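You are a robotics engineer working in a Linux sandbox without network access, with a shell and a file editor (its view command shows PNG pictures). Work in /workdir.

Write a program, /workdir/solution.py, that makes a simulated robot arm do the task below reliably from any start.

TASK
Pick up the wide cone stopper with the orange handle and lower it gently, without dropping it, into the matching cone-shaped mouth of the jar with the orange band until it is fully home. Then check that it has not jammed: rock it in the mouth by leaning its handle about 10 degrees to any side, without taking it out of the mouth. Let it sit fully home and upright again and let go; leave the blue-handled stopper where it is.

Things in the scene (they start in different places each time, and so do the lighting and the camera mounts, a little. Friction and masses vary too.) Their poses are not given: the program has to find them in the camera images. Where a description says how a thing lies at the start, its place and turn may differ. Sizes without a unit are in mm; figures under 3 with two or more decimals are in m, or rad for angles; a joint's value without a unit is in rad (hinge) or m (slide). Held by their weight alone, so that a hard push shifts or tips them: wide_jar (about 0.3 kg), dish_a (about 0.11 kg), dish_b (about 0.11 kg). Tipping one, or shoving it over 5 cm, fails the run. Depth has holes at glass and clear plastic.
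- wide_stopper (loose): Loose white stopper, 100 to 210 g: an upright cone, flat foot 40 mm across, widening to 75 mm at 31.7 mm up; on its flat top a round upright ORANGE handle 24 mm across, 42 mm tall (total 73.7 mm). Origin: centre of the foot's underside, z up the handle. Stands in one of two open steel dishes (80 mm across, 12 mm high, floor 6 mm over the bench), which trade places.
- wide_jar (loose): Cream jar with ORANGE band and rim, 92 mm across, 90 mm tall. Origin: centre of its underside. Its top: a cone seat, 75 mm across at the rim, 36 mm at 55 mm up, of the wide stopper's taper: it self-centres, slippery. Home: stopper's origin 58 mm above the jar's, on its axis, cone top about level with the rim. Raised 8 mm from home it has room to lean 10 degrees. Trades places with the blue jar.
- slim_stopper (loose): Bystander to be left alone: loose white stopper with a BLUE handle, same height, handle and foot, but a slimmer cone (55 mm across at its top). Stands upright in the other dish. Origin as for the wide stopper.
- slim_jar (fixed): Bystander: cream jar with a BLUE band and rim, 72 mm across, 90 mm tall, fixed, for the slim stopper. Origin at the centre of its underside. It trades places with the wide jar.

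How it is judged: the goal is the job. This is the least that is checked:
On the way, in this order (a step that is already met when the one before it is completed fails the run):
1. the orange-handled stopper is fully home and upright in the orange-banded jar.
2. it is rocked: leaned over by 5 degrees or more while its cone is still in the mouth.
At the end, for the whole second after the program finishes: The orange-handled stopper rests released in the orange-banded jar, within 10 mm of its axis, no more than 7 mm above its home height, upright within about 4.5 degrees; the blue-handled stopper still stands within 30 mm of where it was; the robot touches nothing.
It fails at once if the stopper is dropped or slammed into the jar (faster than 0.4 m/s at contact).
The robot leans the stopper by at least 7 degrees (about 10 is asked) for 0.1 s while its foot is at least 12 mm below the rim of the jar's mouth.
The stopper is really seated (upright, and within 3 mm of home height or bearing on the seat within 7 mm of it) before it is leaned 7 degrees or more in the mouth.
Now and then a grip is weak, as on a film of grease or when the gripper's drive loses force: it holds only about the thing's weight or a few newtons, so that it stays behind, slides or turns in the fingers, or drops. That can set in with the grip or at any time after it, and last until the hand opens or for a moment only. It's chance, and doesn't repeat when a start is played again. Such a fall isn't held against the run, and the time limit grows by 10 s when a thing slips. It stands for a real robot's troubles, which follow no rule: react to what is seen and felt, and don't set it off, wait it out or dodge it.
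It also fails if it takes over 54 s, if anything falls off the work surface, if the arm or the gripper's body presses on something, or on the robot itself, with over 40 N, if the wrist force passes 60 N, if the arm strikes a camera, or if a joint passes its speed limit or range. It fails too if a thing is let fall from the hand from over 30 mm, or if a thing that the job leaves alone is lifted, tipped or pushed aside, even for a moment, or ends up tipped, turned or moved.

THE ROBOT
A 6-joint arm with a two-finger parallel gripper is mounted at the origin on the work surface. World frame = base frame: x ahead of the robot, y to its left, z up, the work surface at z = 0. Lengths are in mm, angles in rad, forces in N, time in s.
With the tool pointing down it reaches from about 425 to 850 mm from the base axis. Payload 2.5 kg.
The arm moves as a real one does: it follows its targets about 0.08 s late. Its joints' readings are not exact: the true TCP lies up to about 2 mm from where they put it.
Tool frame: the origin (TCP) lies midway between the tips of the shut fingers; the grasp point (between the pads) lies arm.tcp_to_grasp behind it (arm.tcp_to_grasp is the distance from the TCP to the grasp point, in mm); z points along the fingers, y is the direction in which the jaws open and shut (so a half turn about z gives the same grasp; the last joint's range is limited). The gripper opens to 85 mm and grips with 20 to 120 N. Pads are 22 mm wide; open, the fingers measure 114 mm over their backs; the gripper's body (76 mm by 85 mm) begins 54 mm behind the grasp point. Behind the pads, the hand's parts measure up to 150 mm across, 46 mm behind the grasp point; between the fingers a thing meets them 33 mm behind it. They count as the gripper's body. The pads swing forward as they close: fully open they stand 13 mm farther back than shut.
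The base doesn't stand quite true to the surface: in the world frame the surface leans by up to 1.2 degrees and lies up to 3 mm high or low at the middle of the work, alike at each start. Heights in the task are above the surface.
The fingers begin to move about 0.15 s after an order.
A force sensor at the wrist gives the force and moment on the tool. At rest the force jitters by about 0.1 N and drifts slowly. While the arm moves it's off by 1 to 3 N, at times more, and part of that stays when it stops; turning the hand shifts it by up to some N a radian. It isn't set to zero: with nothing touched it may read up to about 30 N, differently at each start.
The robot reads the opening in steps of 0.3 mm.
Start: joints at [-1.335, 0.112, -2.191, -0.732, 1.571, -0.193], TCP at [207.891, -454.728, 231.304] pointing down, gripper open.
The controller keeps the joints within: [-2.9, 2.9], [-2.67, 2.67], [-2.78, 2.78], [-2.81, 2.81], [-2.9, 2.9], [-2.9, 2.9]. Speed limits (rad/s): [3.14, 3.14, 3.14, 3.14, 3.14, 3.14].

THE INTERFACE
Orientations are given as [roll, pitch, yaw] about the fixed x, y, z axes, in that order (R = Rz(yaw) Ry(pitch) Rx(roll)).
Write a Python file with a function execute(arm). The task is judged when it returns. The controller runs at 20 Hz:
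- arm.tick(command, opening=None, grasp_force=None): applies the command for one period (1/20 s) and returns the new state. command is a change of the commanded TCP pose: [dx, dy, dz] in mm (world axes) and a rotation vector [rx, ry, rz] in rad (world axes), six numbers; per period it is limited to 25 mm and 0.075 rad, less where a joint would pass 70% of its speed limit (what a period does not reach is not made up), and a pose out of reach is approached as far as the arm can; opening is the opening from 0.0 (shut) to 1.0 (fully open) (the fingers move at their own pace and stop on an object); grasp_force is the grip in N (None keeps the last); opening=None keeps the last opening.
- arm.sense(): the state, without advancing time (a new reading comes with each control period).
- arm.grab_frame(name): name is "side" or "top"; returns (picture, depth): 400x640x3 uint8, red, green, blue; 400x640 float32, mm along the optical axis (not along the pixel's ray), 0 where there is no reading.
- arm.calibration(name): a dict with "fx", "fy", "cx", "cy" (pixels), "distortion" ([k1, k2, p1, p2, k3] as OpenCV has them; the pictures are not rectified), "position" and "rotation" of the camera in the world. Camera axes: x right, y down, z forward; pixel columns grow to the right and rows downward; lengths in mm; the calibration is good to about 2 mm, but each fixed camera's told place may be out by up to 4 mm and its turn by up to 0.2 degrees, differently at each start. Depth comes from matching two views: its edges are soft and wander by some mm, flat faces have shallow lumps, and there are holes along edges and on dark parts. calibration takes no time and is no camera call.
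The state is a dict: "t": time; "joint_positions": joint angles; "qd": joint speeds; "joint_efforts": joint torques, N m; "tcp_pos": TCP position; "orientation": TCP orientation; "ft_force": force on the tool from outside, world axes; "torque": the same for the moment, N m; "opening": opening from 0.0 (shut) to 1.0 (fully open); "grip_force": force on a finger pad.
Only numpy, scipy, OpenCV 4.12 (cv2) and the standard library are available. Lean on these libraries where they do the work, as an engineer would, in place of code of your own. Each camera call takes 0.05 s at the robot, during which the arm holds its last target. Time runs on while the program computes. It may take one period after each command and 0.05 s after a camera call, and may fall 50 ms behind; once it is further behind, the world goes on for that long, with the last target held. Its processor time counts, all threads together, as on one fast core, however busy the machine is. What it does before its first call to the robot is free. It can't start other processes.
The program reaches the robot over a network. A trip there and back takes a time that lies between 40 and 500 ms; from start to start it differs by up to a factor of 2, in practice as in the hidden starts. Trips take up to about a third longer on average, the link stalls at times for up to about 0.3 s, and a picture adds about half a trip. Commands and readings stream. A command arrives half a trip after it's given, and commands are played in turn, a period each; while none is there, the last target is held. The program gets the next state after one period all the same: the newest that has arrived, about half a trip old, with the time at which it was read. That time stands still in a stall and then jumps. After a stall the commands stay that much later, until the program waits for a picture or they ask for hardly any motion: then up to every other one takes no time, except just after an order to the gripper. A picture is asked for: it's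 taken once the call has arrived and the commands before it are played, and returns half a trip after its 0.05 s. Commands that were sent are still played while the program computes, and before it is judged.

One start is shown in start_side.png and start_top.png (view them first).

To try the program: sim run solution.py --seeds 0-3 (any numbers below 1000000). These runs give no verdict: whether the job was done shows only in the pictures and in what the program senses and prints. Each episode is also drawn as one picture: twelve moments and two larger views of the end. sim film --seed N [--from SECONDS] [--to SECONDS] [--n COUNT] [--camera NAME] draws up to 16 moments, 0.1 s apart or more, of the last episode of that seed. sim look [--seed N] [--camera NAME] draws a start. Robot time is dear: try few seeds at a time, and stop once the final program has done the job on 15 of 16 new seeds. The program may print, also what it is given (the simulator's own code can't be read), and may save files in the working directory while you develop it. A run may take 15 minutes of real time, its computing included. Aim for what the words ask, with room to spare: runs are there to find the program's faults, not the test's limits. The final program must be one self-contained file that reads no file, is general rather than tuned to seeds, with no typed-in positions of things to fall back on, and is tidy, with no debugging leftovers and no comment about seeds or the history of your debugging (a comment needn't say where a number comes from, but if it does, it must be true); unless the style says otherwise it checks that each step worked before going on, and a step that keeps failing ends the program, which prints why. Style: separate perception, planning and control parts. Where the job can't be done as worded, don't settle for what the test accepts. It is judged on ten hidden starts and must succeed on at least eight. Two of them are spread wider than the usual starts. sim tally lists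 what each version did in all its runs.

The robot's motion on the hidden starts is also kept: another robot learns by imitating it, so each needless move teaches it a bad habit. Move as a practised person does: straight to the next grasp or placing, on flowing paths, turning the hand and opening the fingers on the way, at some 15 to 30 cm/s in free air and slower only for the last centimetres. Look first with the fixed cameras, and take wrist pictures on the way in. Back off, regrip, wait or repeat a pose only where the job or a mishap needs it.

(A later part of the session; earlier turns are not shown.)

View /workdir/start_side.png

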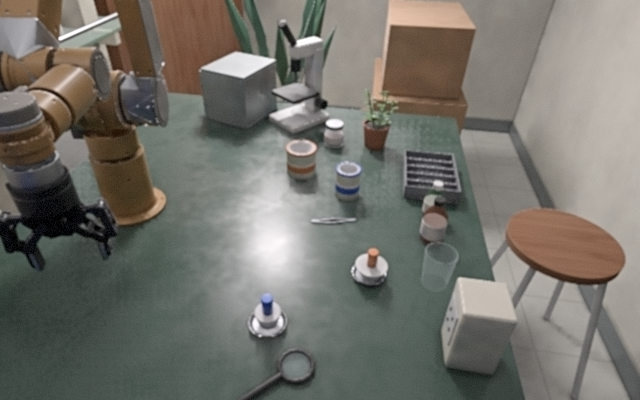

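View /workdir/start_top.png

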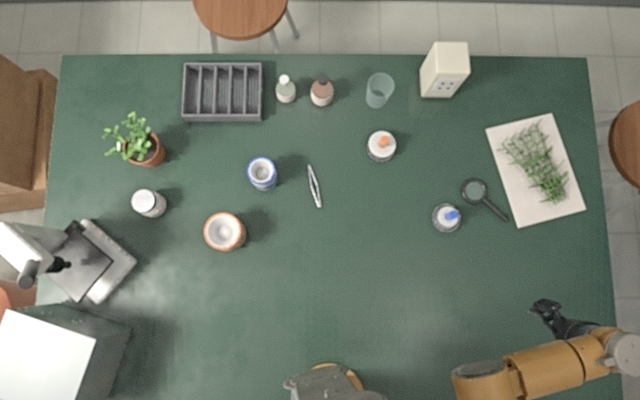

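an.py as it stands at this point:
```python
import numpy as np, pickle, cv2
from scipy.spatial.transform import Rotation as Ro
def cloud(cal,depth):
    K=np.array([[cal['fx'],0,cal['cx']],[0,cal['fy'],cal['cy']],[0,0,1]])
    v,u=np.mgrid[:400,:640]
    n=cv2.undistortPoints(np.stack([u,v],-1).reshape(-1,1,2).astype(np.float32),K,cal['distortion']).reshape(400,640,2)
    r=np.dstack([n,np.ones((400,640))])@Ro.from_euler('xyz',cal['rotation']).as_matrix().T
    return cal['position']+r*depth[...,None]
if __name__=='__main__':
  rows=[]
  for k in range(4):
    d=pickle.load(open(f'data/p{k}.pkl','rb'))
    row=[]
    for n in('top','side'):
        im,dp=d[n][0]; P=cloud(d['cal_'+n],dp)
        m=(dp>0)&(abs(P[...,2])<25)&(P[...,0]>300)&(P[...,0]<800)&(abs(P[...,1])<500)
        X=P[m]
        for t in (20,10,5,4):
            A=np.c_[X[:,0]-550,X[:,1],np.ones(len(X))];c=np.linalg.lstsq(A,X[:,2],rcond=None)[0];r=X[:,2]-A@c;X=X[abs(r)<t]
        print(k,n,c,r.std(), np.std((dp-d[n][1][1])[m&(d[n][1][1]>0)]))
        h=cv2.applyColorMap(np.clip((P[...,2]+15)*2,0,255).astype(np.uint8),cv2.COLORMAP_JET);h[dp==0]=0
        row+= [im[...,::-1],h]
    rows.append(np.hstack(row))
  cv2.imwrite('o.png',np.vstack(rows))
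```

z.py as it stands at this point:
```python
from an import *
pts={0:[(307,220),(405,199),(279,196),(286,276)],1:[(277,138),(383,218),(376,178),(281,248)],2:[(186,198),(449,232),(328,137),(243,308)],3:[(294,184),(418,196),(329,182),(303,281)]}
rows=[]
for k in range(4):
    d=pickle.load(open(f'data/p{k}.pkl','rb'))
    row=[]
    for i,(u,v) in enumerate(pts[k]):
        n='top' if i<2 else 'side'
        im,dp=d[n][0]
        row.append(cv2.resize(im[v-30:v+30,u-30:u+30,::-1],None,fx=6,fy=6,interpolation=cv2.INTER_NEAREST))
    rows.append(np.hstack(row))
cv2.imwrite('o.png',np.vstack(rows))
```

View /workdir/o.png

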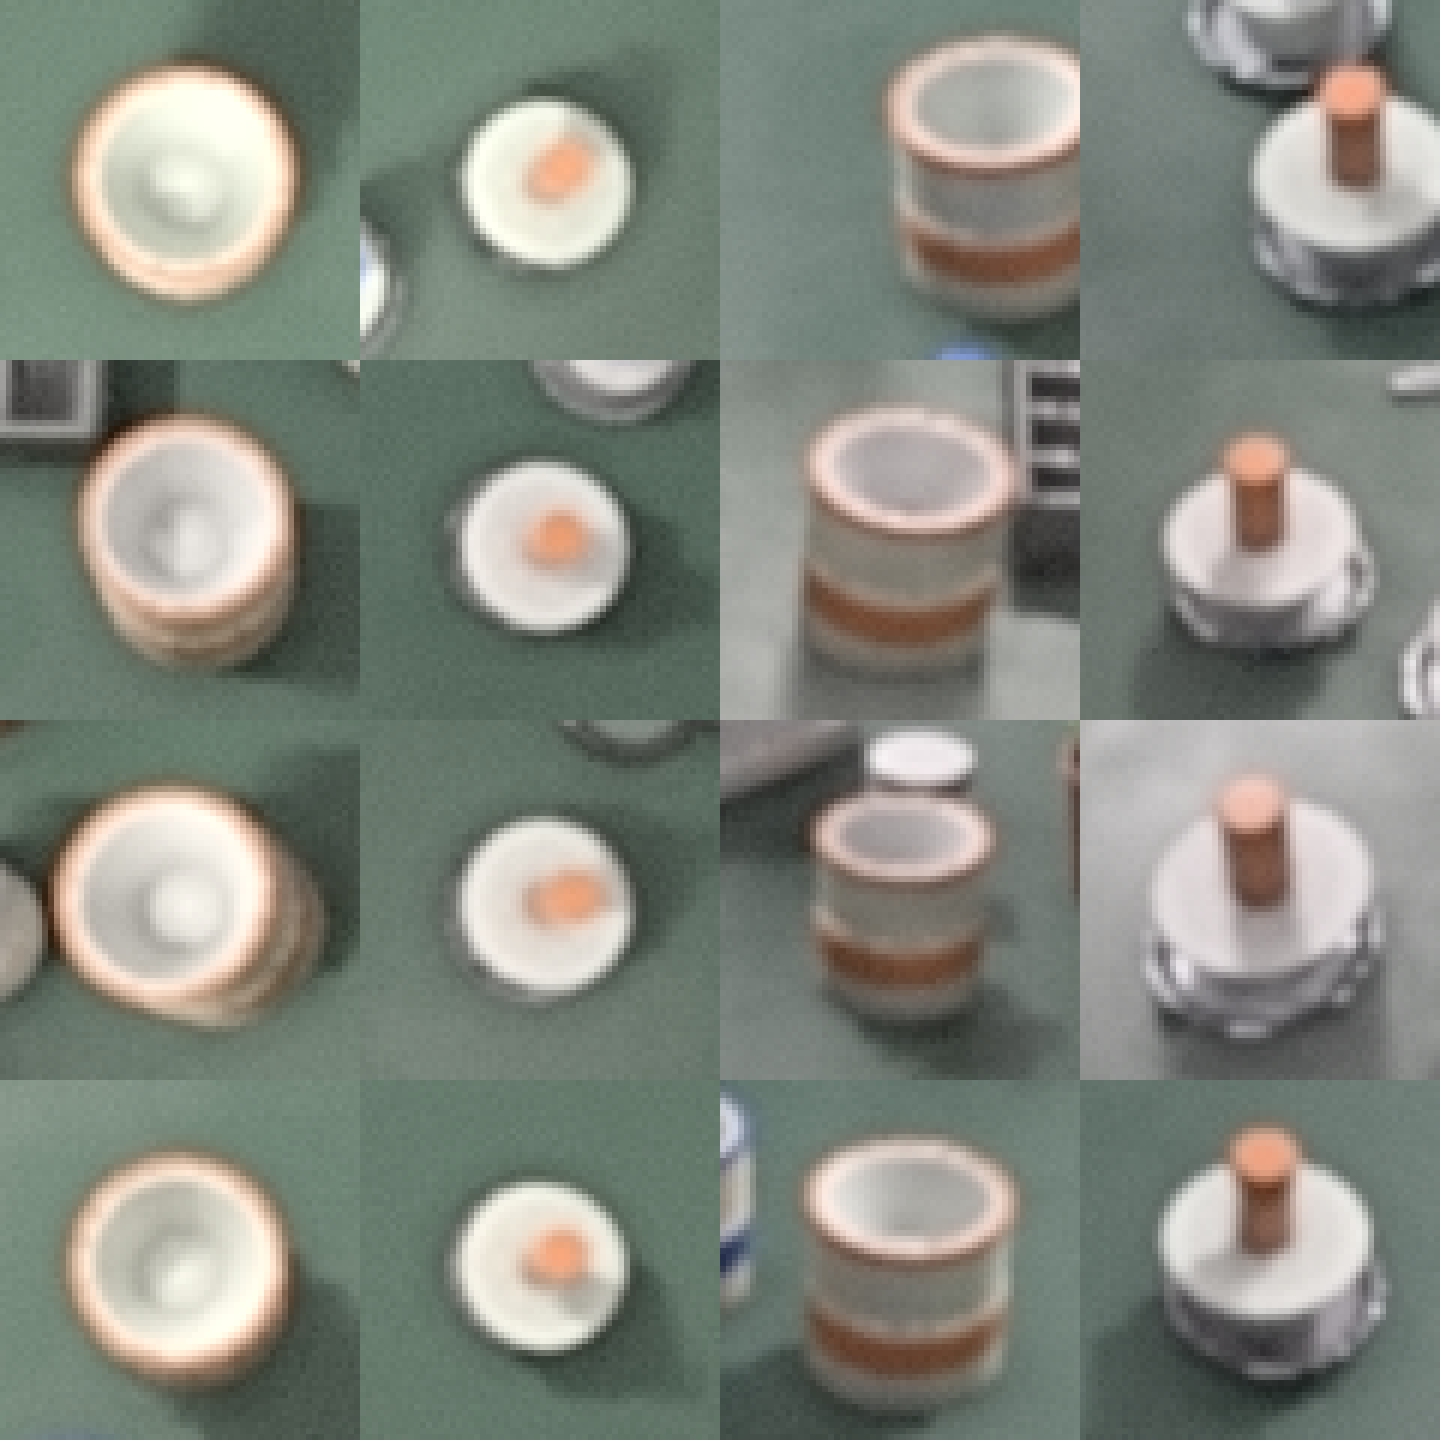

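```bash
cd /workdir; cat > perc.py <<'E'
import cv2
import numpy as np
from scipy.optimize import least_squares
from scipy.spatial.transform import Rotation

# Sizes of the things (mm).
CONE_RADIUS, CONE_HEIGHT, FOOT_RADIUS = 37.5, 31.7, 20.0
HANDLE_RADIUS, HANDLE_HEIGHT = 12.0, 42.0
JAR_RADIUS, JAR_HEIGHT = 46.0, 90.0
DISH_FLOOR = 6.0
UP = np.array([0.0, 0.0, 1.0])

class Failure(Exception):
    pass

def unit(v):
    return v / np.linalg.norm(v, axis=-1, keepdims=True)

def circle(axis, count):
    """Unit vectors spread evenly around an axis."""
    a = unit(np.cross(axis, [0.6, 0.8, 0.013]))
    angle = np.linspace(0, 2 * np.pi, count, endpoint=False)[:, None]
    return np.cos(angle) * a + np.sin(angle) * np.cross(axis, a)

class Camera:
    def __init__(self, arm, name):
        c = arm.calibration(name)
        self.name = name
        self.K = np.array([[c["fx"], 0, c["cx"]], [0, c["fy"], c["cy"]], [0, 0, 1]])
        self.distortion = np.asarray(c["distortion"], float)
        self.position = np.array(c["position"], float)
        self.R = Rotation.from_euler("xyz", c["rotation"]).as_matrix()

    def project(self, points):
        p = (points - self.position) @ self.R
        x, y = p[..., 0] / p[..., 2], p[..., 1] / p[..., 2]
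        k1, k2, p1, p2, k3 = self.distortion
        r2 = x * x + y * y
        s = 1 + r2 * (k1 + r2 * (k2 + r2 * k3))
        u = x * s + 2 * p1 * x * y + p2 * (r2 + 2 * x * x)
        v = y * s + 2 * p2 * x * y + p1 * (r2 + 2 * y * y)
        return np.stack([self.K[0, 0] * u + self.K[0, 2], self.K[1, 1] * v + self.K[1, 2]], -1)

    def rays(self, pixels):
        n = cv2.undistortPoints(np.asarray(pixels, np.float32).reshape(-1, 1, 2), self.K, self.distortion)[:, 0]
        return np.c_[n, np.ones(len(n))] @ self.R.T

def sample(image, pixels):
    flat = pixels.reshape(-1, pixels.shape[-2], 2).astype(np.float32)
    return cv2.remap(image, flat, None, cv2.INTER_LINEAR).reshape(pixels.shape[:-1])
E
cat > z.py <<'E'
from perc import *
from an import cloud
import pickle
class A:
    def __init__(s,d): s.d=d
    def calibration(s,n): return s.d['cal_'+n]
pts={0:[(307,220),(405,199),(291,186),(288,275)],1:[(277,134),(383,218),(376,168),(281,248)],2:[(183,197),(449,232),(328,127),(243,305)],3:[(294,184),(418,196),(329,172),(303,277)]}
rows=[]
for k in range(4):
    d=pickle.load(open(f'data/p{k}.pkl','rb'))
    row=[]
    for i,(u,v) in enumerate(pts[k]):
        n='top' if i<2 else 'side'
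        im,dp=d[n][0]; c=Camera(A(d),n)
        h=90 if i%2==0 else 38
        r=c.rays([[u,v]])[0]; p=c.position+r*(h-c.position[2])/r[2]
        g=np.mgrid[-70:70:.7,-70:70:.7].transpose(1,2,0)
        px=c.project(p+np.dstack([g,0*g[...,0]])).astype(np.float32)
        f=im.astype(np.float32); o=(f[...,0]-f[...,1])/(f.sum(2)+30)
        row.append(cv2.remap(im[...,::-1],px,None,cv2.INTER_CUBIC))
        row.append(cv2.applyColorMap(np.clip(cv2.remap(o,px,None,cv2.INTER_CUBIC)*800+90,0,255).astype(np.uint8),cv2.COLORMAP_JET))
        print(k,n,p.round(0))
    rows.append(np.hstack(row))
cv2.imwrite('o.png',np.vstack(rows))
E
python3 z.py
```

View /workdir/o.png

```text
0 top [472.  67.  90.]
0 top [ 532. -203.   38.]
0 side [474.  38.  90.]
0 side [ 509. -227.   38.]
1 top [710. 142.  90.]
1 top [ 491. -154.   38.]
1 side [703. 135.  90.]
1 side [ 491. -162.   38.]
2 top [538. 378.  90.]
2 top [ 446. -326.   38.]
2 side [532. 376.  90.]
2 side [ 445. -336.   38.]
3 top [551. 116.  90.]
3 top [ 534. -224.   38.]
3 side [550. 112.  90.]
3 side [ 534. -229.   38.]
```

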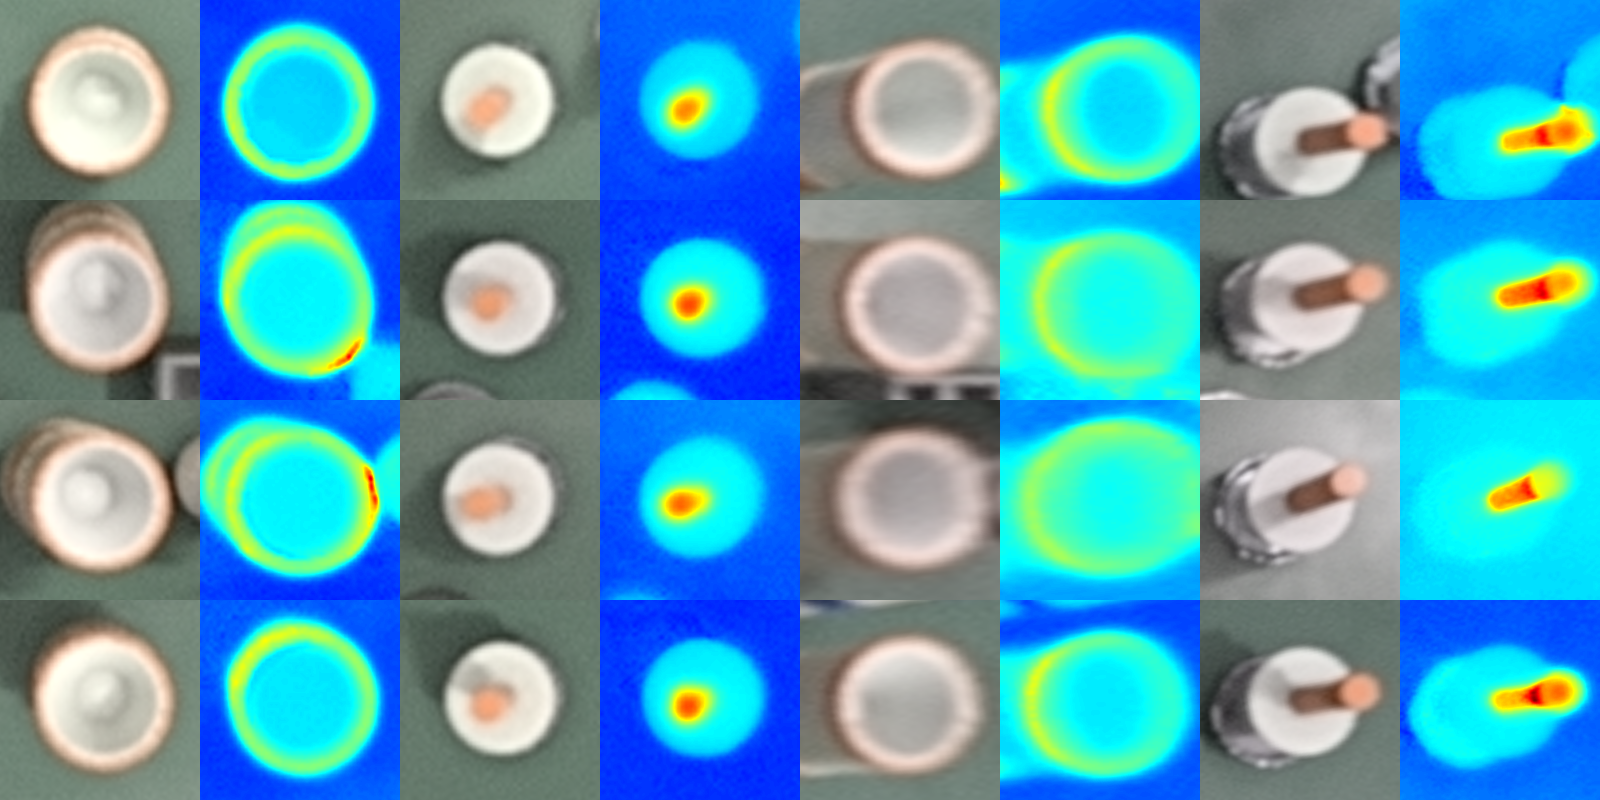

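```bash
cd /workdir; cat > perc.py <<'E'
"""Seat the orange-handled stopper in the orange-banded jar, rock it, seat it again and let go.

Units are mm, rad, N and s. The parts: perception (fixed cameras), planning (poses and
paths), control (streaming motion, force-guarded moves) and the task that ties them together.
"""
from typing import NamedTuple

import cv2
import numpy as np
from scipy.ndimage import gaussian_filter1d
from scipy.optimize import least_squares
from scipy.spatial.transform import Rotation

CONE_RADIUS, CONE_HEIGHT, FOOT_RADIUS = 37.5, 31.7, 20.0
HANDLE_RADIUS, HANDLE_HEIGHT = 12.0, 42.0
JAR_RADIUS, JAR_HEIGHT, HOME_HEIGHT = 46.0, 90.0, 58.0
DISH_FLOOR = 6.0
MIN_REACH, MAX_REACH = 425.0, 850.0
UP = np.array([0.0, 0.0, 1.0])


class Failure(Exception):
    """The job cannot go on."""


def unit(v):
    return v / np.linalg.norm(v, axis=-1, keepdims=True)


def angle_between(a, b):
    return float(np.arccos(np.clip(unit(a) @ unit(b), -1, 1)))


def spokes(axis, count):
    """Unit vectors spread evenly around each axis: shape (..., count, 3)."""
    a = unit(np.cross(axis, [0.61, 0.79, 0.013]))
    b = np.cross(axis, a)
    angle = np.linspace(0, 2 * np.pi, count, endpoint=False)[:, None]
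    return np.cos(angle) * a[..., None, :] + np.sin(angle) * b[..., None, :]


# ----------------------------------------------------------------------------- perception

class Stopper(NamedTuple):
    top: np.ndarray   # centre of the cone's flat top
    axis: np.ndarray  # up the handle


class Plane(NamedTuple):
    normal: np.ndarray
    offset: float

    def height(self, points):
        return points @ self.normal - self.offset

    def at_height(self, point, height):
        """The point moved along the normal to the given height."""
        return point + np.multiply.outer(height - self.height(point), self.normal)


class Camera:
    """A fixed camera's geometry."""

    def __init__(self, name, calibration):
        c = calibration
        self.name = name
        self.matrix = np.array([[c["fx"], 0, c["cx"]], [0, c["fy"], c["cy"]], [0, 0, 1]])
        self.distortion = np.asarray(c["distortion"], float)
        self.position = np.array(c["position"], float)
        self.rotation = Rotation.from_euler("xyz", c["rotation"]).as_matrix()

    def project(self, points):
        """Pixels and depths of world points."""
        p = (points - self.position) @ self.rotation
        x, y = p[..., 0] / p[..., 2], p[..., 1] / p[..., 2]
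        k1, k2, p1, p2, k3 = self.distortion
        r2 = x * x + y * y
        scale = 1 + r2 * (k1 + r2 * (k2 + r2 * k3))
        u = x * scale + 2 * p1 * x * y + p2 * (r2 + 2 * x * x)
        v = y * scale + 2 * p2 * x * y + p1 * (r2 + 2 * y * y)
        return np.stack([u, v], -1) * np.diag(self.matrix)[:2] + self.matrix[:2, 2], p[..., 2]

    def rays(self, pixels):
        """World directions of pixels, scaled to unit depth."""
        flat = np.asarray(pixels, np.float32).reshape(-1, 1, 2)
        xy = cv2.undistortPoints(flat, self.matrix, self.distortion)[:, 0]
        return np.c_[xy, np.ones(len(xy))] @ self.rotation.T


class View:
    """One picture, as the feature images the detectors read."""

    def __init__(self, camera, picture, depth):
        self.camera, self.depth = camera, depth
        red, green, blue = cv2.split(picture.astype(np.float32))
        self.red = red
        self.orange = np.clip((red - np.maximum(green, blue)) / (red + green + blue + 30) / 0.12, 0, 1)

    def read(self, image, points, mode=cv2.INTER_LINEAR):
        """The image's values where the world points appear."""
        pixels = self.camera.project(points)[0].astype(np.float32)
        return cv2.remap(image, pixels.reshape(-1, *pixels.shape[-2:]), None, mode).reshape(pixels.shape[:-1])

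    def depth_match(self, points, tolerance=12.0):
        """1 where the points lie on the seen surface, falling to 0 away from it."""
        seen = self.read(self.depth, points, cv2.INTER_NEAREST)
        error = (seen - self.camera.project(points)[1]) / tolerance
        return np.where(seen > 0, 1 / (1 + error ** 2), 0.4)

    def cloud(self, step=3):
        v, u = np.nonzero(self.depth[::step, ::step])
        pixels = np.c_[u, v] * step
        return self.camera.position + self.camera.rays(pixels) * self.depth[v * step, u * step][:, None]


def in_workspace(points, margin):
    radius = np.hypot(points[..., 0], points[..., 1])
    return (radius > MIN_REACH - margin) & (radius < MAX_REACH + margin) & (points[..., 0] > 150)


def fit_bench(cloud):
    points = cloud[in_workspace(cloud, 80) & (abs(cloud[:, 2]) < 30)]
    if len(points) < 500:
        raise Failure("the bench is not visible")
    design = np.c_[points[:, :2], np.ones(len(points))]
    inliers = np.ones(len(points), bool)
    for band in (12, 8, 6, 6, 6):
        c = np.linalg.lstsq(design[inliers], points[inliers, 2], rcond=None)[0]
        inliers = abs(design @ c - points[:, 2]) < band
    normal = np.array([-c[0], -c[1], 1.0])
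    return Plane(unit(normal), c[2] / np.linalg.norm(normal))


def fit_circle(view, centre, axis, radius):
    """Centre, within its plane, of a bright disc's outline near the given one."""
    directions = spokes(axis, 48)
    basis = directions[[0, 12]]
    for window in (12.0, 6.0):
        radii = radius + np.arange(-window, window + 0.1, 0.5)
        profiles = view.read(view.red, centre + directions[:, None] * radii[:, None], cv2.INTER_CUBIC)
        fall = -gaussian_filter1d(profiles, 2.0, axis=1, order=1, mode="nearest")
        edge, strength = radii[fall.argmax(1)], np.maximum(fall.max(1), 0)
        weight = np.minimum(strength / (np.median(strength) + 1e-6), 1)
        design = np.c_[directions @ basis.T, np.ones(len(edge))]
        fit = least_squares(lambda x: weight * (design @ x - edge), [0, 0, radius],
                            jac=lambda x: weight[:, None] * design, loss="soft_l1", f_scale=0.7)
        centre = centre + fit.x[:2] @ basis
    return centre


def jar_score(view, rims, normal):
    """How much each candidate looks like the centre of the orange rim around a pale, hollow seat."""
    ring = spokes(normal, 16)
    rim = rims[:, None] + ring * (JAR_RADIUS - 3)
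    seat = rims[:, None] + ring * 24
    outside = rims[:, None] + ring * (JAR_RADIUS + 7)
    colour = np.minimum(view.read(view.orange, rim) - view.read(view.orange, seat), 0.35).mean(1) / 0.35
    outline = np.tanh((view.read(view.red, rim) - view.read(view.red, outside)) / 60).mean(1)
    pale = np.minimum(view.read(view.red, seat) / 150, 1).mean(1)
    return np.maximum(colour, 0) * np.maximum(outline, 0) * pale * view.depth_match(rim, 20).mean(1)


def find_jar(views, bench, cloud):
    """The centre of the orange jar's rim as each view sees it."""
    tall = cloud[in_workspace(cloud, 80) & (abs(bench.height(cloud) - 72) < 28)]
    cells = np.unique(np.round(tall[:, :2] / 8), axis=0) * 8
    if not len(cells):
        raise Failure("no jar is visible")
    near = np.mgrid[-16:17:2, -16:17:2, :1].reshape(3, -1).T
    rims = bench.at_height(np.c_[cells, np.zeros(len(cells))], JAR_HEIGHT)
    rims = rims[jar_score(views[0], rims, bench.normal).argmax()] + near
    found = []
    for view in views:
        score = jar_score(view, rims, bench.normal)
        print('jar', view.camera.name, score.max())  #DBG
        if score.max() > 0.1:
            found.append(fit_circle(view, rims[score.argmax()], bench.normal, JAR_RADIUS + 1))
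        else:
            found.append(None)
    return found


def stopper_score(view, tops, axes):
    """How well each candidate pose explains the view: handle colour, outline, pale body, depth."""
    sight = unit(view.camera.position - tops)
    facing = np.sum(sight * axes, 1)
    across = unit(np.cross(axes, sight) + 1e-6)[:, None]
    top, axis = tops[:, None], axes[:, None]

    along = np.array([4.0, 16.0, 28.0, 40.0])[:, None]
    handle = top + axis * along
    handle_seen = (facing[:, None] > 0) | (along.T * np.sqrt(1 - np.minimum(facing[:, None] ** 2, 1))
                                          > -facing[:, None] * CONE_RADIUS)
    inner = view.read(view.orange, handle + 6 * across) + view.read(view.orange, handle - 6 * across)
    outer = view.read(view.orange, handle + 19 * across) + view.read(view.orange, handle - 19 * across)
    colour = ((inner - outer) / 2 * handle_seen).mean(1)

    ring = spokes(axes, 20)
    rim = top + ring * CONE_RADIUS
    outward = unit(np.cross(np.cross(axis, ring), sight[:, None]))
    outward *= np.sign(np.sum(outward * ring, 2, keepdims=True))
    edge = np.tanh((view.read(view.red, rim - 3.5 * outward) - view.read(view.red, rim + 3.5 * outward)) / 70)

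    slope = (CONE_RADIUS - FOOT_RADIUS) / CONE_HEIGHT
    flank_seen = np.sum(unit(ring - slope * axis) * sight[:, None], 2) > 0.15
    face_seen = np.broadcast_to(facing[:, None] > 0.1, flank_seen.shape)
    outline = (edge * (face_seen | flank_seen)).mean(1)
    face = top + ring * 28
    flank = top + ring * (CONE_RADIUS - slope * 22) - 22 * axis
    body, seen = np.concatenate([face, flank], 1), np.concatenate([face_seen, flank_seen], 1)
    pale = np.minimum(view.read(view.red, body) / 170, 1) - view.read(view.orange, body) / 2
    surface = ((pale + view.depth_match(body)) / 2 * seen).sum(1) / np.maximum(seen.sum(1), 1)
    return (colour + outline + surface) / 3


def refine_stopper(views, guess, shift, turn, rounds=7, count=120):
    """Cross-entropy search for the best pose near a guess; returns it with its score."""
    rng = np.random.default_rng(0)
    tangents = spokes(guess.axis, 4)[:2]
    mean, cov = np.zeros(5), np.diag(np.r_[np.broadcast_to(shift, 3), turn, turn] ** 2)
    for _ in range(rounds):
        x = rng.multivariate_normal(mean, cov, count)
        tops, axes = guess.top + x[:, :3], unit(guess.axis + x[:, 3:] @ tangents)
        score = np.mean([stopper_score(view, tops, axes) for view in views], 0)
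        elite = x[np.argsort(-score)[:count // 6]]
        cov = 0.8 * (elite - mean).T @ (elite - mean) / len(elite) + 0.1 * cov
        mean = elite.mean(0)
    return Stopper(guess.top + mean[:3], unit(guess.axis + mean[3:] @ tangents)), float(score.max())


def handle_candidates(views, bench):
    """Points above the bench where both views show a small orange patch."""
    view, other = views
    blob = cv2.GaussianBlur(view.orange, (0, 0), 2.0) - cv2.GaussianBlur(view.orange, (0, 0), 6.0)
    v, u = np.nonzero((blob > 0.15) & (blob == cv2.dilate(blob, np.ones((9, 9), np.uint8))))
    if not len(u):
        return []
    rays, origin = view.camera.rays(np.c_[u, v]), view.camera.position
    heights = np.arange(12.0, 135.0, 5.0)
    points = origin + rays[:, None] * ((heights - bench.height(origin)) / (rays @ bench.normal)[:, None])[..., None]
    agreement = (0.5 + other.read(cv2.GaussianBlur(other.orange, (0, 0), 2.0), points)) \
        * view.depth_match(points, 30) * in_workspace(points, 100)
    quality = agreement.max(1) * blob[v, u]
    return [points[i, agreement[i].argmax()] for i in np.argsort(-quality)[:5] if quality[i] > 0]


def find_stopper(views, bench, tilts):
    """The wide stopper's pose, searched from starting guesses at the given tilts; None if not seen."""
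    around = spokes(bench.normal, 16)
    axes = np.vstack([np.cos(t) * bench.normal + np.sin(t) * (around if t else around[:1]) for t in tilts])
    axes = np.repeat(axes, 9, 0)
    along = np.resize(np.repeat([14.0, 24.0, 34.0], 3), len(axes))[:, None]
    nearer = np.resize([-14.0, 0.0, 14.0], len(axes))[:, None]
    guesses = []
    for handle in handle_candidates(views, bench):
        tops = handle - along * axes + nearer * unit(views[0].camera.position - handle)
        score = np.mean([stopper_score(view, tops, axes) for view in views], 0)
        guesses += [(score[i], Stopper(tops[i], axes[i])) for i in np.argsort(-score)[:3]]
    guesses.sort(key=lambda g: -g[0])
    turn = 0.2 if len(tilts) > 1 else 0.01
    fits = [refine_stopper(views, g, 6.0, turn) for _, g in guesses[:len(tilts)]]
    print('stopper', np.round([g[0] for g in guesses], 2), np.round([f[1] for f in fits], 2))  #DBG
    stopper, score = max(fits, key=lambda f: f[1], default=(None, 0.0))
    return stopper if score > 0.5 else None
E
cat > t.py <<'E'
from perc import *
import pickle,time,glob
np.set_printoptions(precision=3,suppress=True)
for k in range(4):
  d=pickle.load(open(f'data/p{k}.pkl','rb'))
  for j in range(2):
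    t=time.process_time()
    V=[View(Camera(n,d['cal_'+n]),*d[n][j]) for n in('top','side')]
    C=[v.cloud() for v in V]; B=[fit_bench(c) for c in C]
    b=Plane(unit(B[0].normal+B[1].normal),0); mid=np.array([600.,0,0])
    off=[p.at_height(mid,0) for p in B]; b=Plane(b.normal,b.normal@np.mean(off,0))
    for v,o,c in zip(V,off,C): s=-b.height(o)*b.normal; v.camera.position+=s; c+=s
    t1=time.process_time()
    J=find_jar(V,b,C[0]);t2=time.process_time()
    s=find_stopper(V,b,[0]);t3=time.process_time()
    S=[fit_circle(v,b.at_height(s.top,37.7),b.normal,37.5) for v in V]
    print(k,b,'\n  jar',J[0],J[1]-J[0],'stop',S[0],S[1]-S[0],b.height(s.top),np.diff([t,t1,t2,t3]))
    s=find_stopper(V,b,np.radians([0,30,61,121])); print('   ',s,time.process_time()-t3)
E
OMP_NUM_THREADS=1 python3 t.py
```

```text
jar top 0.5273384207379122
jar side 0.3719749634806244
stopper [0.81 0.75 0.73 0.26 0.25 0.25 0.24 0.23 0.23 0.22 0.22 0.21 0.21 0.21
 0.2 ] [0.82]
0 Plane(normal=array([-0.012, -0.015,  1.   ]), offset=np.float64(-6.336036507364808)) 
  jar [473.719  65.9    90.263] [  6.824 -14.739   0.052] stop [ 533.578 -206.738   34.662] [  4.297 -11.97   -0.125] 31.344353938911034 [0.036 0.029 0.09 ]
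stopper [0.81 0.75 0.73 0.34 0.33 0.32 0.32 0.32 0.32 0.3  0.3  0.28 0.28 0.26
 0.26] [0.82 0.82 0.82 0.37]
    Stopper(top=array([ 536.209, -209.573,   28.738]), axis=array([-0.002, -0.066,  0.998])) 0.35885711499999995
jar top 0.4789567379997051
jar side 0.3842447612279956
stopper [0.8  0.75 0.73 0.25 0.24 0.24 0.23 0.22 0.22 0.22 0.21 0.21 0.18 0.14
 0.13] [0.81]
0 Plane(normal=array([-0.012, -0.015,  1.   ]), offset=np.float64(-6.333637538813894)) 
  jar [473.795  65.91   90.426] [  6.631 -15.164   0.02 ] stop [ 533.442 -206.688   34.738] [  4.557 -12.254  -0.129] 31.69835930126129 [0.021 0.015 0.048]
stopper [0.8  0.75 0.73 0.32 0.32 0.32 0.3  0.28 0.28 0.27 0.27 0.27 0.2  0.2
 0.2 ] [0.81 0.81 0.81 0.38]
    Stopper(top=array([ 536.269, -210.594,   29.423]), axis=array([ 0.001, -0.057,  0.998])) 0.2963759119999998
jar top 0.5322406851444597
jar side 0.2512306810412365
stopper [0.8  0.76 0.7  0.23 0.23 0.22 0.22 0.21 0.2  0.2  0.19 0.19 0.18 0.16
 0.15] [0.81]
1 Plane(normal=array([-0.017, -0.014,  1.   ]), offset=np.float64(-10.66281472553819)) 
  jar [709.272 141.202  93.286] [-2.657  5.427  0.008] stop [ 489.876 -154.927   33.152] [-1.625  4.158  0.03 ] 40.12234405680033 [0.027 0.019 0.068]
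stopper [0.8  0.76 0.7  0.34 0.33 0.32 0.3  0.3  0.3  0.29 0.29 0.29 0.29 0.29
 0.29] [0.81 0.81 0.81 0.38]
    Stopper(top=array([ 489.627, -153.856,   35.903]), axis=array([-0.039, -0.046,  0.998])) 0.27854787599999997
jar top 0.5302972614210804
jar side 0.2400182680772054
stopper [0.8  0.75 0.7  0.23 0.22 0.22 0.22 0.21 0.21 0.21 0.2  0.2  0.17 0.17
 0.16] [0.82]
1 Plane(normal=array([-0.017, -0.013,  1.   ]), offset=np.float64(-10.865606670589619)) 
  jar [708.987 141.116  93.221] [-2.598  5.811 -0.013] stop [ 489.976 -154.961   33.17 ] [-1.784  4.344  0.027] 40.40103523621361 [0.023 0.02  0.07 ]
stopper [0.8  0.75 0.7  0.34 0.31 0.3  0.3  0.3  0.3  0.3  0.3  0.3  0.29 0.29
 0.29] [0.82 0.82 0.82 0.39]
    Stopper(top=array([ 489.406, -153.817,   36.436]), axis=array([-0.027, -0.074,  0.997])) 0.2980317750000001
jar top 0.6473182462286857
jar side 0.19290785316444722
stopper [0.71 0.65 0.64 0.26 0.24 0.24 0.23 0.23 0.23 0.22 0.22 0.21 0.19 0.19
 0.18] [0.78]
2 Plane(normal=array([-0.012, -0.015,  1.   ]), offset=np.float64(-3.551074120554439)) 
  jar [536.182 374.68   98.533] [-4.417 -1.91   0.001] stop [ 445.413 -327.205   34.826] [-2.622 -4.86  -0.103] 35.62751040863129 [0.02  0.013 0.057]
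stopper [0.71 0.65 0.64 0.32 0.32 0.31 0.31 0.31 0.3  0.3  0.29 0.29 0.25 0.25
 0.24] [0.78 0.78 0.78 0.35]
    Stopper(top=array([ 443.612, -329.993,   32.626]), axis=array([ 0.002, -0.017,  1.   ])) 0.2729416060000003
jar top 0.6382724063045048
jar side 0.1629246968230141
stopper [0.71 0.66 0.63 0.27 0.25 0.24 0.22 0.22 0.21 0.21 0.2  0.2  0.18 0.18
 0.18] [0.78]
2 Plane(normal=array([-0.012, -0.015,  1.   ]), offset=np.float64(-3.705952873492215)) 
  jar [536.382 374.59   98.481] [-4.534 -1.755  0.001] stop [ 445.314 -327.3     34.79 ] [-2.511 -4.616 -0.099] 35.62534991707849 [0.023 0.02  0.07 ]
stopper [0.71 0.66 0.63 0.32 0.32 0.31 0.31 0.31 0.29 0.29 0.29 0.29 0.26 0.24
 0.24] [0.78 0.78 0.78 0.35]
    Stopper(top=array([ 443.521, -329.888,   33.009]), axis=array([ 0.011, -0.043,  0.999])) 0.29858436600000005
jar top 0.5838486464892244
jar side 0.3176526154071485
stopper [0.78 0.78 0.73 0.26 0.25 0.23 0.21 0.2  0.2  0.2  0.19 0.19 0.19 0.18
 0.18] [0.83]
3 Plane(normal=array([-0.013, -0.01 ,  1.   ]), offset=np.float64(-9.092320774733938)) 
  jar [550.962 118.572  89.553] [1.295 5.017 0.048] stop [ 532.675 -223.844   33.497] [0.773 4.194 0.053] 39.77882526724045 [0.025 0.019 0.069]
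stopper [0.78 0.78 0.73 0.34 0.34 0.33 0.33 0.32 0.32 0.32 0.31 0.31 0.29 0.29
 0.29] [0.83 0.83 0.83 0.39]
    Stopper(top=array([ 533.75 , -222.14 ,   36.145]), axis=array([-0.026, -0.096,  0.995])) 0.295929589
jar top 0.5698095367950109
jar side 0.3875997477013312
stopper [0.79 0.78 0.74 0.24 0.23 0.23 0.23 0.23 0.23 0.23 0.21 0.2  0.2  0.18
 0.18] [0.83]
3 Plane(normal=array([-0.013, -0.01 ,  1.   ]), offset=np.float64(-9.025406917389606)) 
  jar [550.88  118.355  89.524] [1.562 5.024 0.026] stop [ 532.725 -223.848   33.396] [0.719 4.189 0.053] 39.41608995216261 [0.022 0.019 0.07 ]
stopper [0.79 0.78 0.74 0.36 0.35 0.34 0.32 0.32 0.32 0.31 0.31 0.31 0.31 0.31
 0.3 ] [0.83 0.83 0.83 0.38]
    Stopper(top=array([ 533.671, -222.851,   36.043]), axis=array([-0.022, -0.091,  0.996])) 0.29994273799999993
```

```bash
cd /workdir; cat > ctl.py <<'E'


def triangulate(views, sightings, bench, height):
    """The point that best agrees with each view's line of sight and with its known height."""
    lhs = 1.5 * np.outer(bench.normal, bench.normal)
    rhs = 1.5 * bench.normal * (bench.offset + height)
    for view, point in zip(views, sightings):
        if point is not None:
            sight = unit(point - view.camera.position)
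            across = np.eye(3) - np.outer(sight, sight)
            lhs, rhs = lhs + across, rhs + across @ point
    return np.linalg.solve(lhs, rhs)


# ------------------------------------------------------------------------------- planning
PERIOD = 0.05
CRUISE, ACCELERATION = 290.0, 700.0

def tool_rotation(pointing, jaws):
    z = unit(pointing)
    y = unit(jaws - (jaws @ z) * z)
    return Rotation.from_matrix(np.c_[np.cross(y, z), y, z])


def rounded_path(corners, blend):
    """Points 1 mm apart along a polyline whose corners are rounded."""
    points = [corners[0]]
    s = np.linspace(0, 1, 25)[:, None]
    for i in range(1, len(corners) - 1):
        ends = []
        for j in (i - 1, i + 1):
            leg = corners[j] - corners[i]
            share = 1.0 if j in (0, len(corners) - 1) else 0.5
            ends.append(corners[i] + leg * min(share, blend / (np.linalg.norm(leg) + 1e-9)))
        points.extend((1 - s) ** 2 * ends[0] + 2 * s * (1 - s) * corners[i] + s ** 2 * ends[1])
    points = np.array(points + [corners[-1]])
    distance = np.r_[0, np.cumsum(np.linalg.norm(np.diff(points, axis=0), axis=1))]
    even = np.linspace(0, distance[-1], max(int(distance[-1]), 8))
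    return np.stack([np.interp(even, distance, c) for c in points.T], 1), even


def trajectory(corners, start, end, speed=CRUISE, blend=70.0, turn_span=(0.0, 0.85), gentle=(0.0, 0.0)):
    """One pose per period along the rounded path."""
    points, distance = rounded_path(corners, blend)
    step = distance[1] + 1e-9
    turn = (end * start.inv()).as_rotvec()
    bend = np.linalg.norm(np.gradient(np.gradient(points, step, axis=0), step, axis=0), axis=1)
    limit = np.minimum(speed, np.sqrt(1.5 * ACCELERATION / (bend + 1e-9)))
    limit = np.minimum(limit, 0.7 * distance[-1] * np.diff(turn_span) / (np.linalg.norm(turn) + 1e-9))
    slow = (distance < gentle[0]) | (distance > distance[-1] - gentle[1])
    limit[slow] = np.minimum(limit[slow], 80.0)
    limit[[0, -1]] = 0
    gain = 2 * ACCELERATION * distance
    squared = np.minimum(np.minimum.accumulate(limit ** 2 - gain) + gain,
                         np.minimum.accumulate((limit ** 2 + gain)[::-1])[::-1] - gain)
    v = np.sqrt(np.maximum(squared, 0))
    times = np.r_[0, np.cumsum(2 * step / (v[1:] + v[:-1] + 1e-6))]
    ticks = np.linspace(0, times[-1], int(np.ceil(times[-1] / PERIOD)) + 1)[1:]
    travelled = np.interp(ticks, times, distance)
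    share = np.interp(travelled / (distance[-1] + 1e-9), turn_span, [0, 1])
    positions = np.stack([np.interp(travelled, distance, c) for c in points.T], 1)
    return [(p, Rotation.from_rotvec(turn * smoothstep(s)) * start) for p, s in zip(positions, share)]

def smoothstep(s):
    return s * s * (3 - 2 * s)

class Hand:
    def __init__(self, arm):
        self.arm = arm
        self.state = arm.sense()
        self.position = np.array(self.state["tcp_pos"])
        self.rotation = Rotation.from_euler("xyz", self.state["orientation"])
        self.log=[]; self.tag=''
    def step(self, position=None, rotation=None, opening=None, force=None):
        position = self.position if position is None else position
        rotation = self.rotation if rotation is None else rotation
        self.state = self.arm.tick(np.r_[position - self.position, (rotation * self.rotation.inv()).as_rotvec()], opening, force)
        self.position, self.rotation = position, rotation
        self.log.append(dict(self.state,cmd=position,rot=rotation.as_euler('xyz'),tag=self.tag))

import pickle,os
def execute(arm):
    cams=[Camera(n,arm.calibration(n)) for n in('top','side')]
    D={'cal_'+n:arm.calibration(n) for n in('top','side')}; D['fr']=[]
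    def look(c):
        f=arm.grab_frame(c.name); D['fr'].append((c.name,h.tag,h.position,h.rotation.as_euler('xyz'),f)); return View(c,*f)
    h=Hand(arm)
    V=[look(c) for c in cams]
    C=[v.cloud() for v in V]; B=[fit_bench(c) for c in C]
    b=Plane(unit(B[0].normal+B[1].normal),(B[0].offset+B[1].offset)/2); n=b.normal
    J=find_jar(V,b,C[0]); s=find_stopper(V,b,[0])
    S=[fit_circle(v,b.at_height(s.top,37.7),n,37.5) for v in V]
    jar=triangulate(V,J,b,90); top=triangulate(V,S,b,37.7)
    print(b,J,S,jar,top); D.update(b=tuple(b),J=J,S=S,jar=jar,top=top)
    R=tool_rotation(-n,np.array([-1.,-0.15,0]))
    def go(*a,op=None,**k):
        for p,r in trajectory([h.position,*a],h.rotation,R,**k): h.step(p,r,op)
    def wait(k,**kw):
        for i in range(k): h.step(**kw)
    try:
        g=top+9*n
        h.tag='approach'; go(g+110*n,g,op=0.7,gentle=(0,25))
        h.tag='close'; wait(2); wait(20,opening=0,force=30)
        home=jar+9*n
        h.tag='carry'; go(g+125*n,home+75*n,home+34*n,gentle=(8,10))
        h.tag='hover'; wait(3); look(cams[1]); look(cams[0]); wait(4)
        h.tag='down'; go(home+10*n,speed=60); wait(3)
        f0=h.state['ft_force']
        h.tag='seek'
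        for i in range(60):
            h.step(h.position-0.35*n)
            if (h.state['ft_force']-f0)@n>5: break
        h.tag='seated'; wait(8); look(cams[1])
        h.tag='raise'; go(h.position+11*n,speed=40); wait(5); look(cams[1])
        piv=h.position-9*n; p0=h.position; ax=R.apply([1,0,0])
        def lean(ss):
            for s in ss:
                Q=Rotation.from_rotvec(ax*np.radians(10)*smoothstep(s)); h.step(piv+Q.apply(p0-piv),Q*R)
        h.tag='lean'; lean(np.linspace(0,1,15)); wait(3); look(cams[1]); lean(np.linspace(1,0,15)); wait(2)
        f0=h.state['ft_force']
        h.tag='seek2'
        for i in range(60):
            h.step(h.position-0.35*n)
            if (h.state['ft_force']-f0)@n>3: break
        h.tag='open'; wait(3); wait(12,opening=0.7)
        h.tag='up'; go(h.position+80*n); wait(3); look(cams[1]); look(cams[0])
    finally:
        D['log']=h.log
        pickle.dump(D,open('/workdir/data/e_%d_%d.pkl'%(top[0],-top[1]),'wb'))
E
cat perc.py ctl.py > exp.py; sim run exp.py --seeds 4-5; ls data
cat > lg.py <<'E'
import pickle,sys,numpy as np
np.set_printoptions(precision=2,suppress=True,linewidth=200)
D=pickle.load(open(sys.argv[1],'rb'))
f0=D['log'][0]['ft_force'];t0=D['log'][0]['torque']
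for l in D['log']:
    if len(sys.argv)>2 and l['tag'] not in sys.argv[2:]: continue
    print('%5.2f %-8s'%(l['t'],l['tag']),l['cmd'].round(1),(l['tcp_pos']-l['cmd']).round(1),'F',l['ft_force']-f0,'T',l['torque']-t0,'%.1f %.1f'%(l['opening']*85,l['grip_force']))
E
```

```text
seed 4: ran (17.53 s)
  peaks (forces smoothed over 0.04 s; joint_speed as a share of its limit): {'wrist_N': 8.06, 'joint_speed': 0.28}
  printed:
    jar top 0.34688565646436426
    jar side 0.3210146454338523
    stopper [0.8  0.79 0.76 0.27 0.27 0.26 0.25 0.25 0.25 0.24 0.24 0.23 0.22 0.21
     0.21] [0.83]
    Plane(normal=array([-0.01250108, -0.01345325,  0.99983135]), offset=np.float64(-6.623299214171611)) [array([673.15062424, 214.69395777,  94.74612713]), array([672.02757631, 216.12546219,  94.80326449])] [array([513.46939462, -85.31916806,  36.35393604]), array([514.81140873, -86.65920362,  36.35268463])] [672.5250296  214.85898216  95.02612226] [514.09866364 -85.60389409  36.02215431]
seed 5: ran (16.91 s)
  peaks (forces smoothed over 0.04 s; joint_speed as a share of its limit): {'wrist_N': 9.65, 'joint_speed': 0.28}
  printed:
    jar top 0.5408463470669896
    jar side 0.30742713098529134
    stopper [0.76 0.72 0.69 0.24 0.24 0.24 0.24 0.22 0.22 0.22 0.22 0.22 0.21 0.21
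     0.2 ] [0.78]
    Plane(normal=array([-0.0141161 , -0.01498221,  0.99978811]), offset=np.float64(-5.937594920112359)) [array([565.13918273, 110.27796378,  93.76850721]), array([565.93021554, 109.01006811,  93.79411192])] [array([ 495.41079338, -271.19281884,   34.69995805]), array([ 497.59573862, -274.73428047,   34.67773733])] [565.5381191  110.12133168  93.4766271 ] [ 496.41632822 -272.40968715   33.85556079]
seed 4 drawn, picture: /workdir/pics/film_6_4.png
seed 5 drawn, picture: /workdir/pics/film_6_5.png
2 run
e_496_272.pkl
e_514_85.pkl
p0.pkl
p1.pkl
p2.pkl
p3.pkl
```

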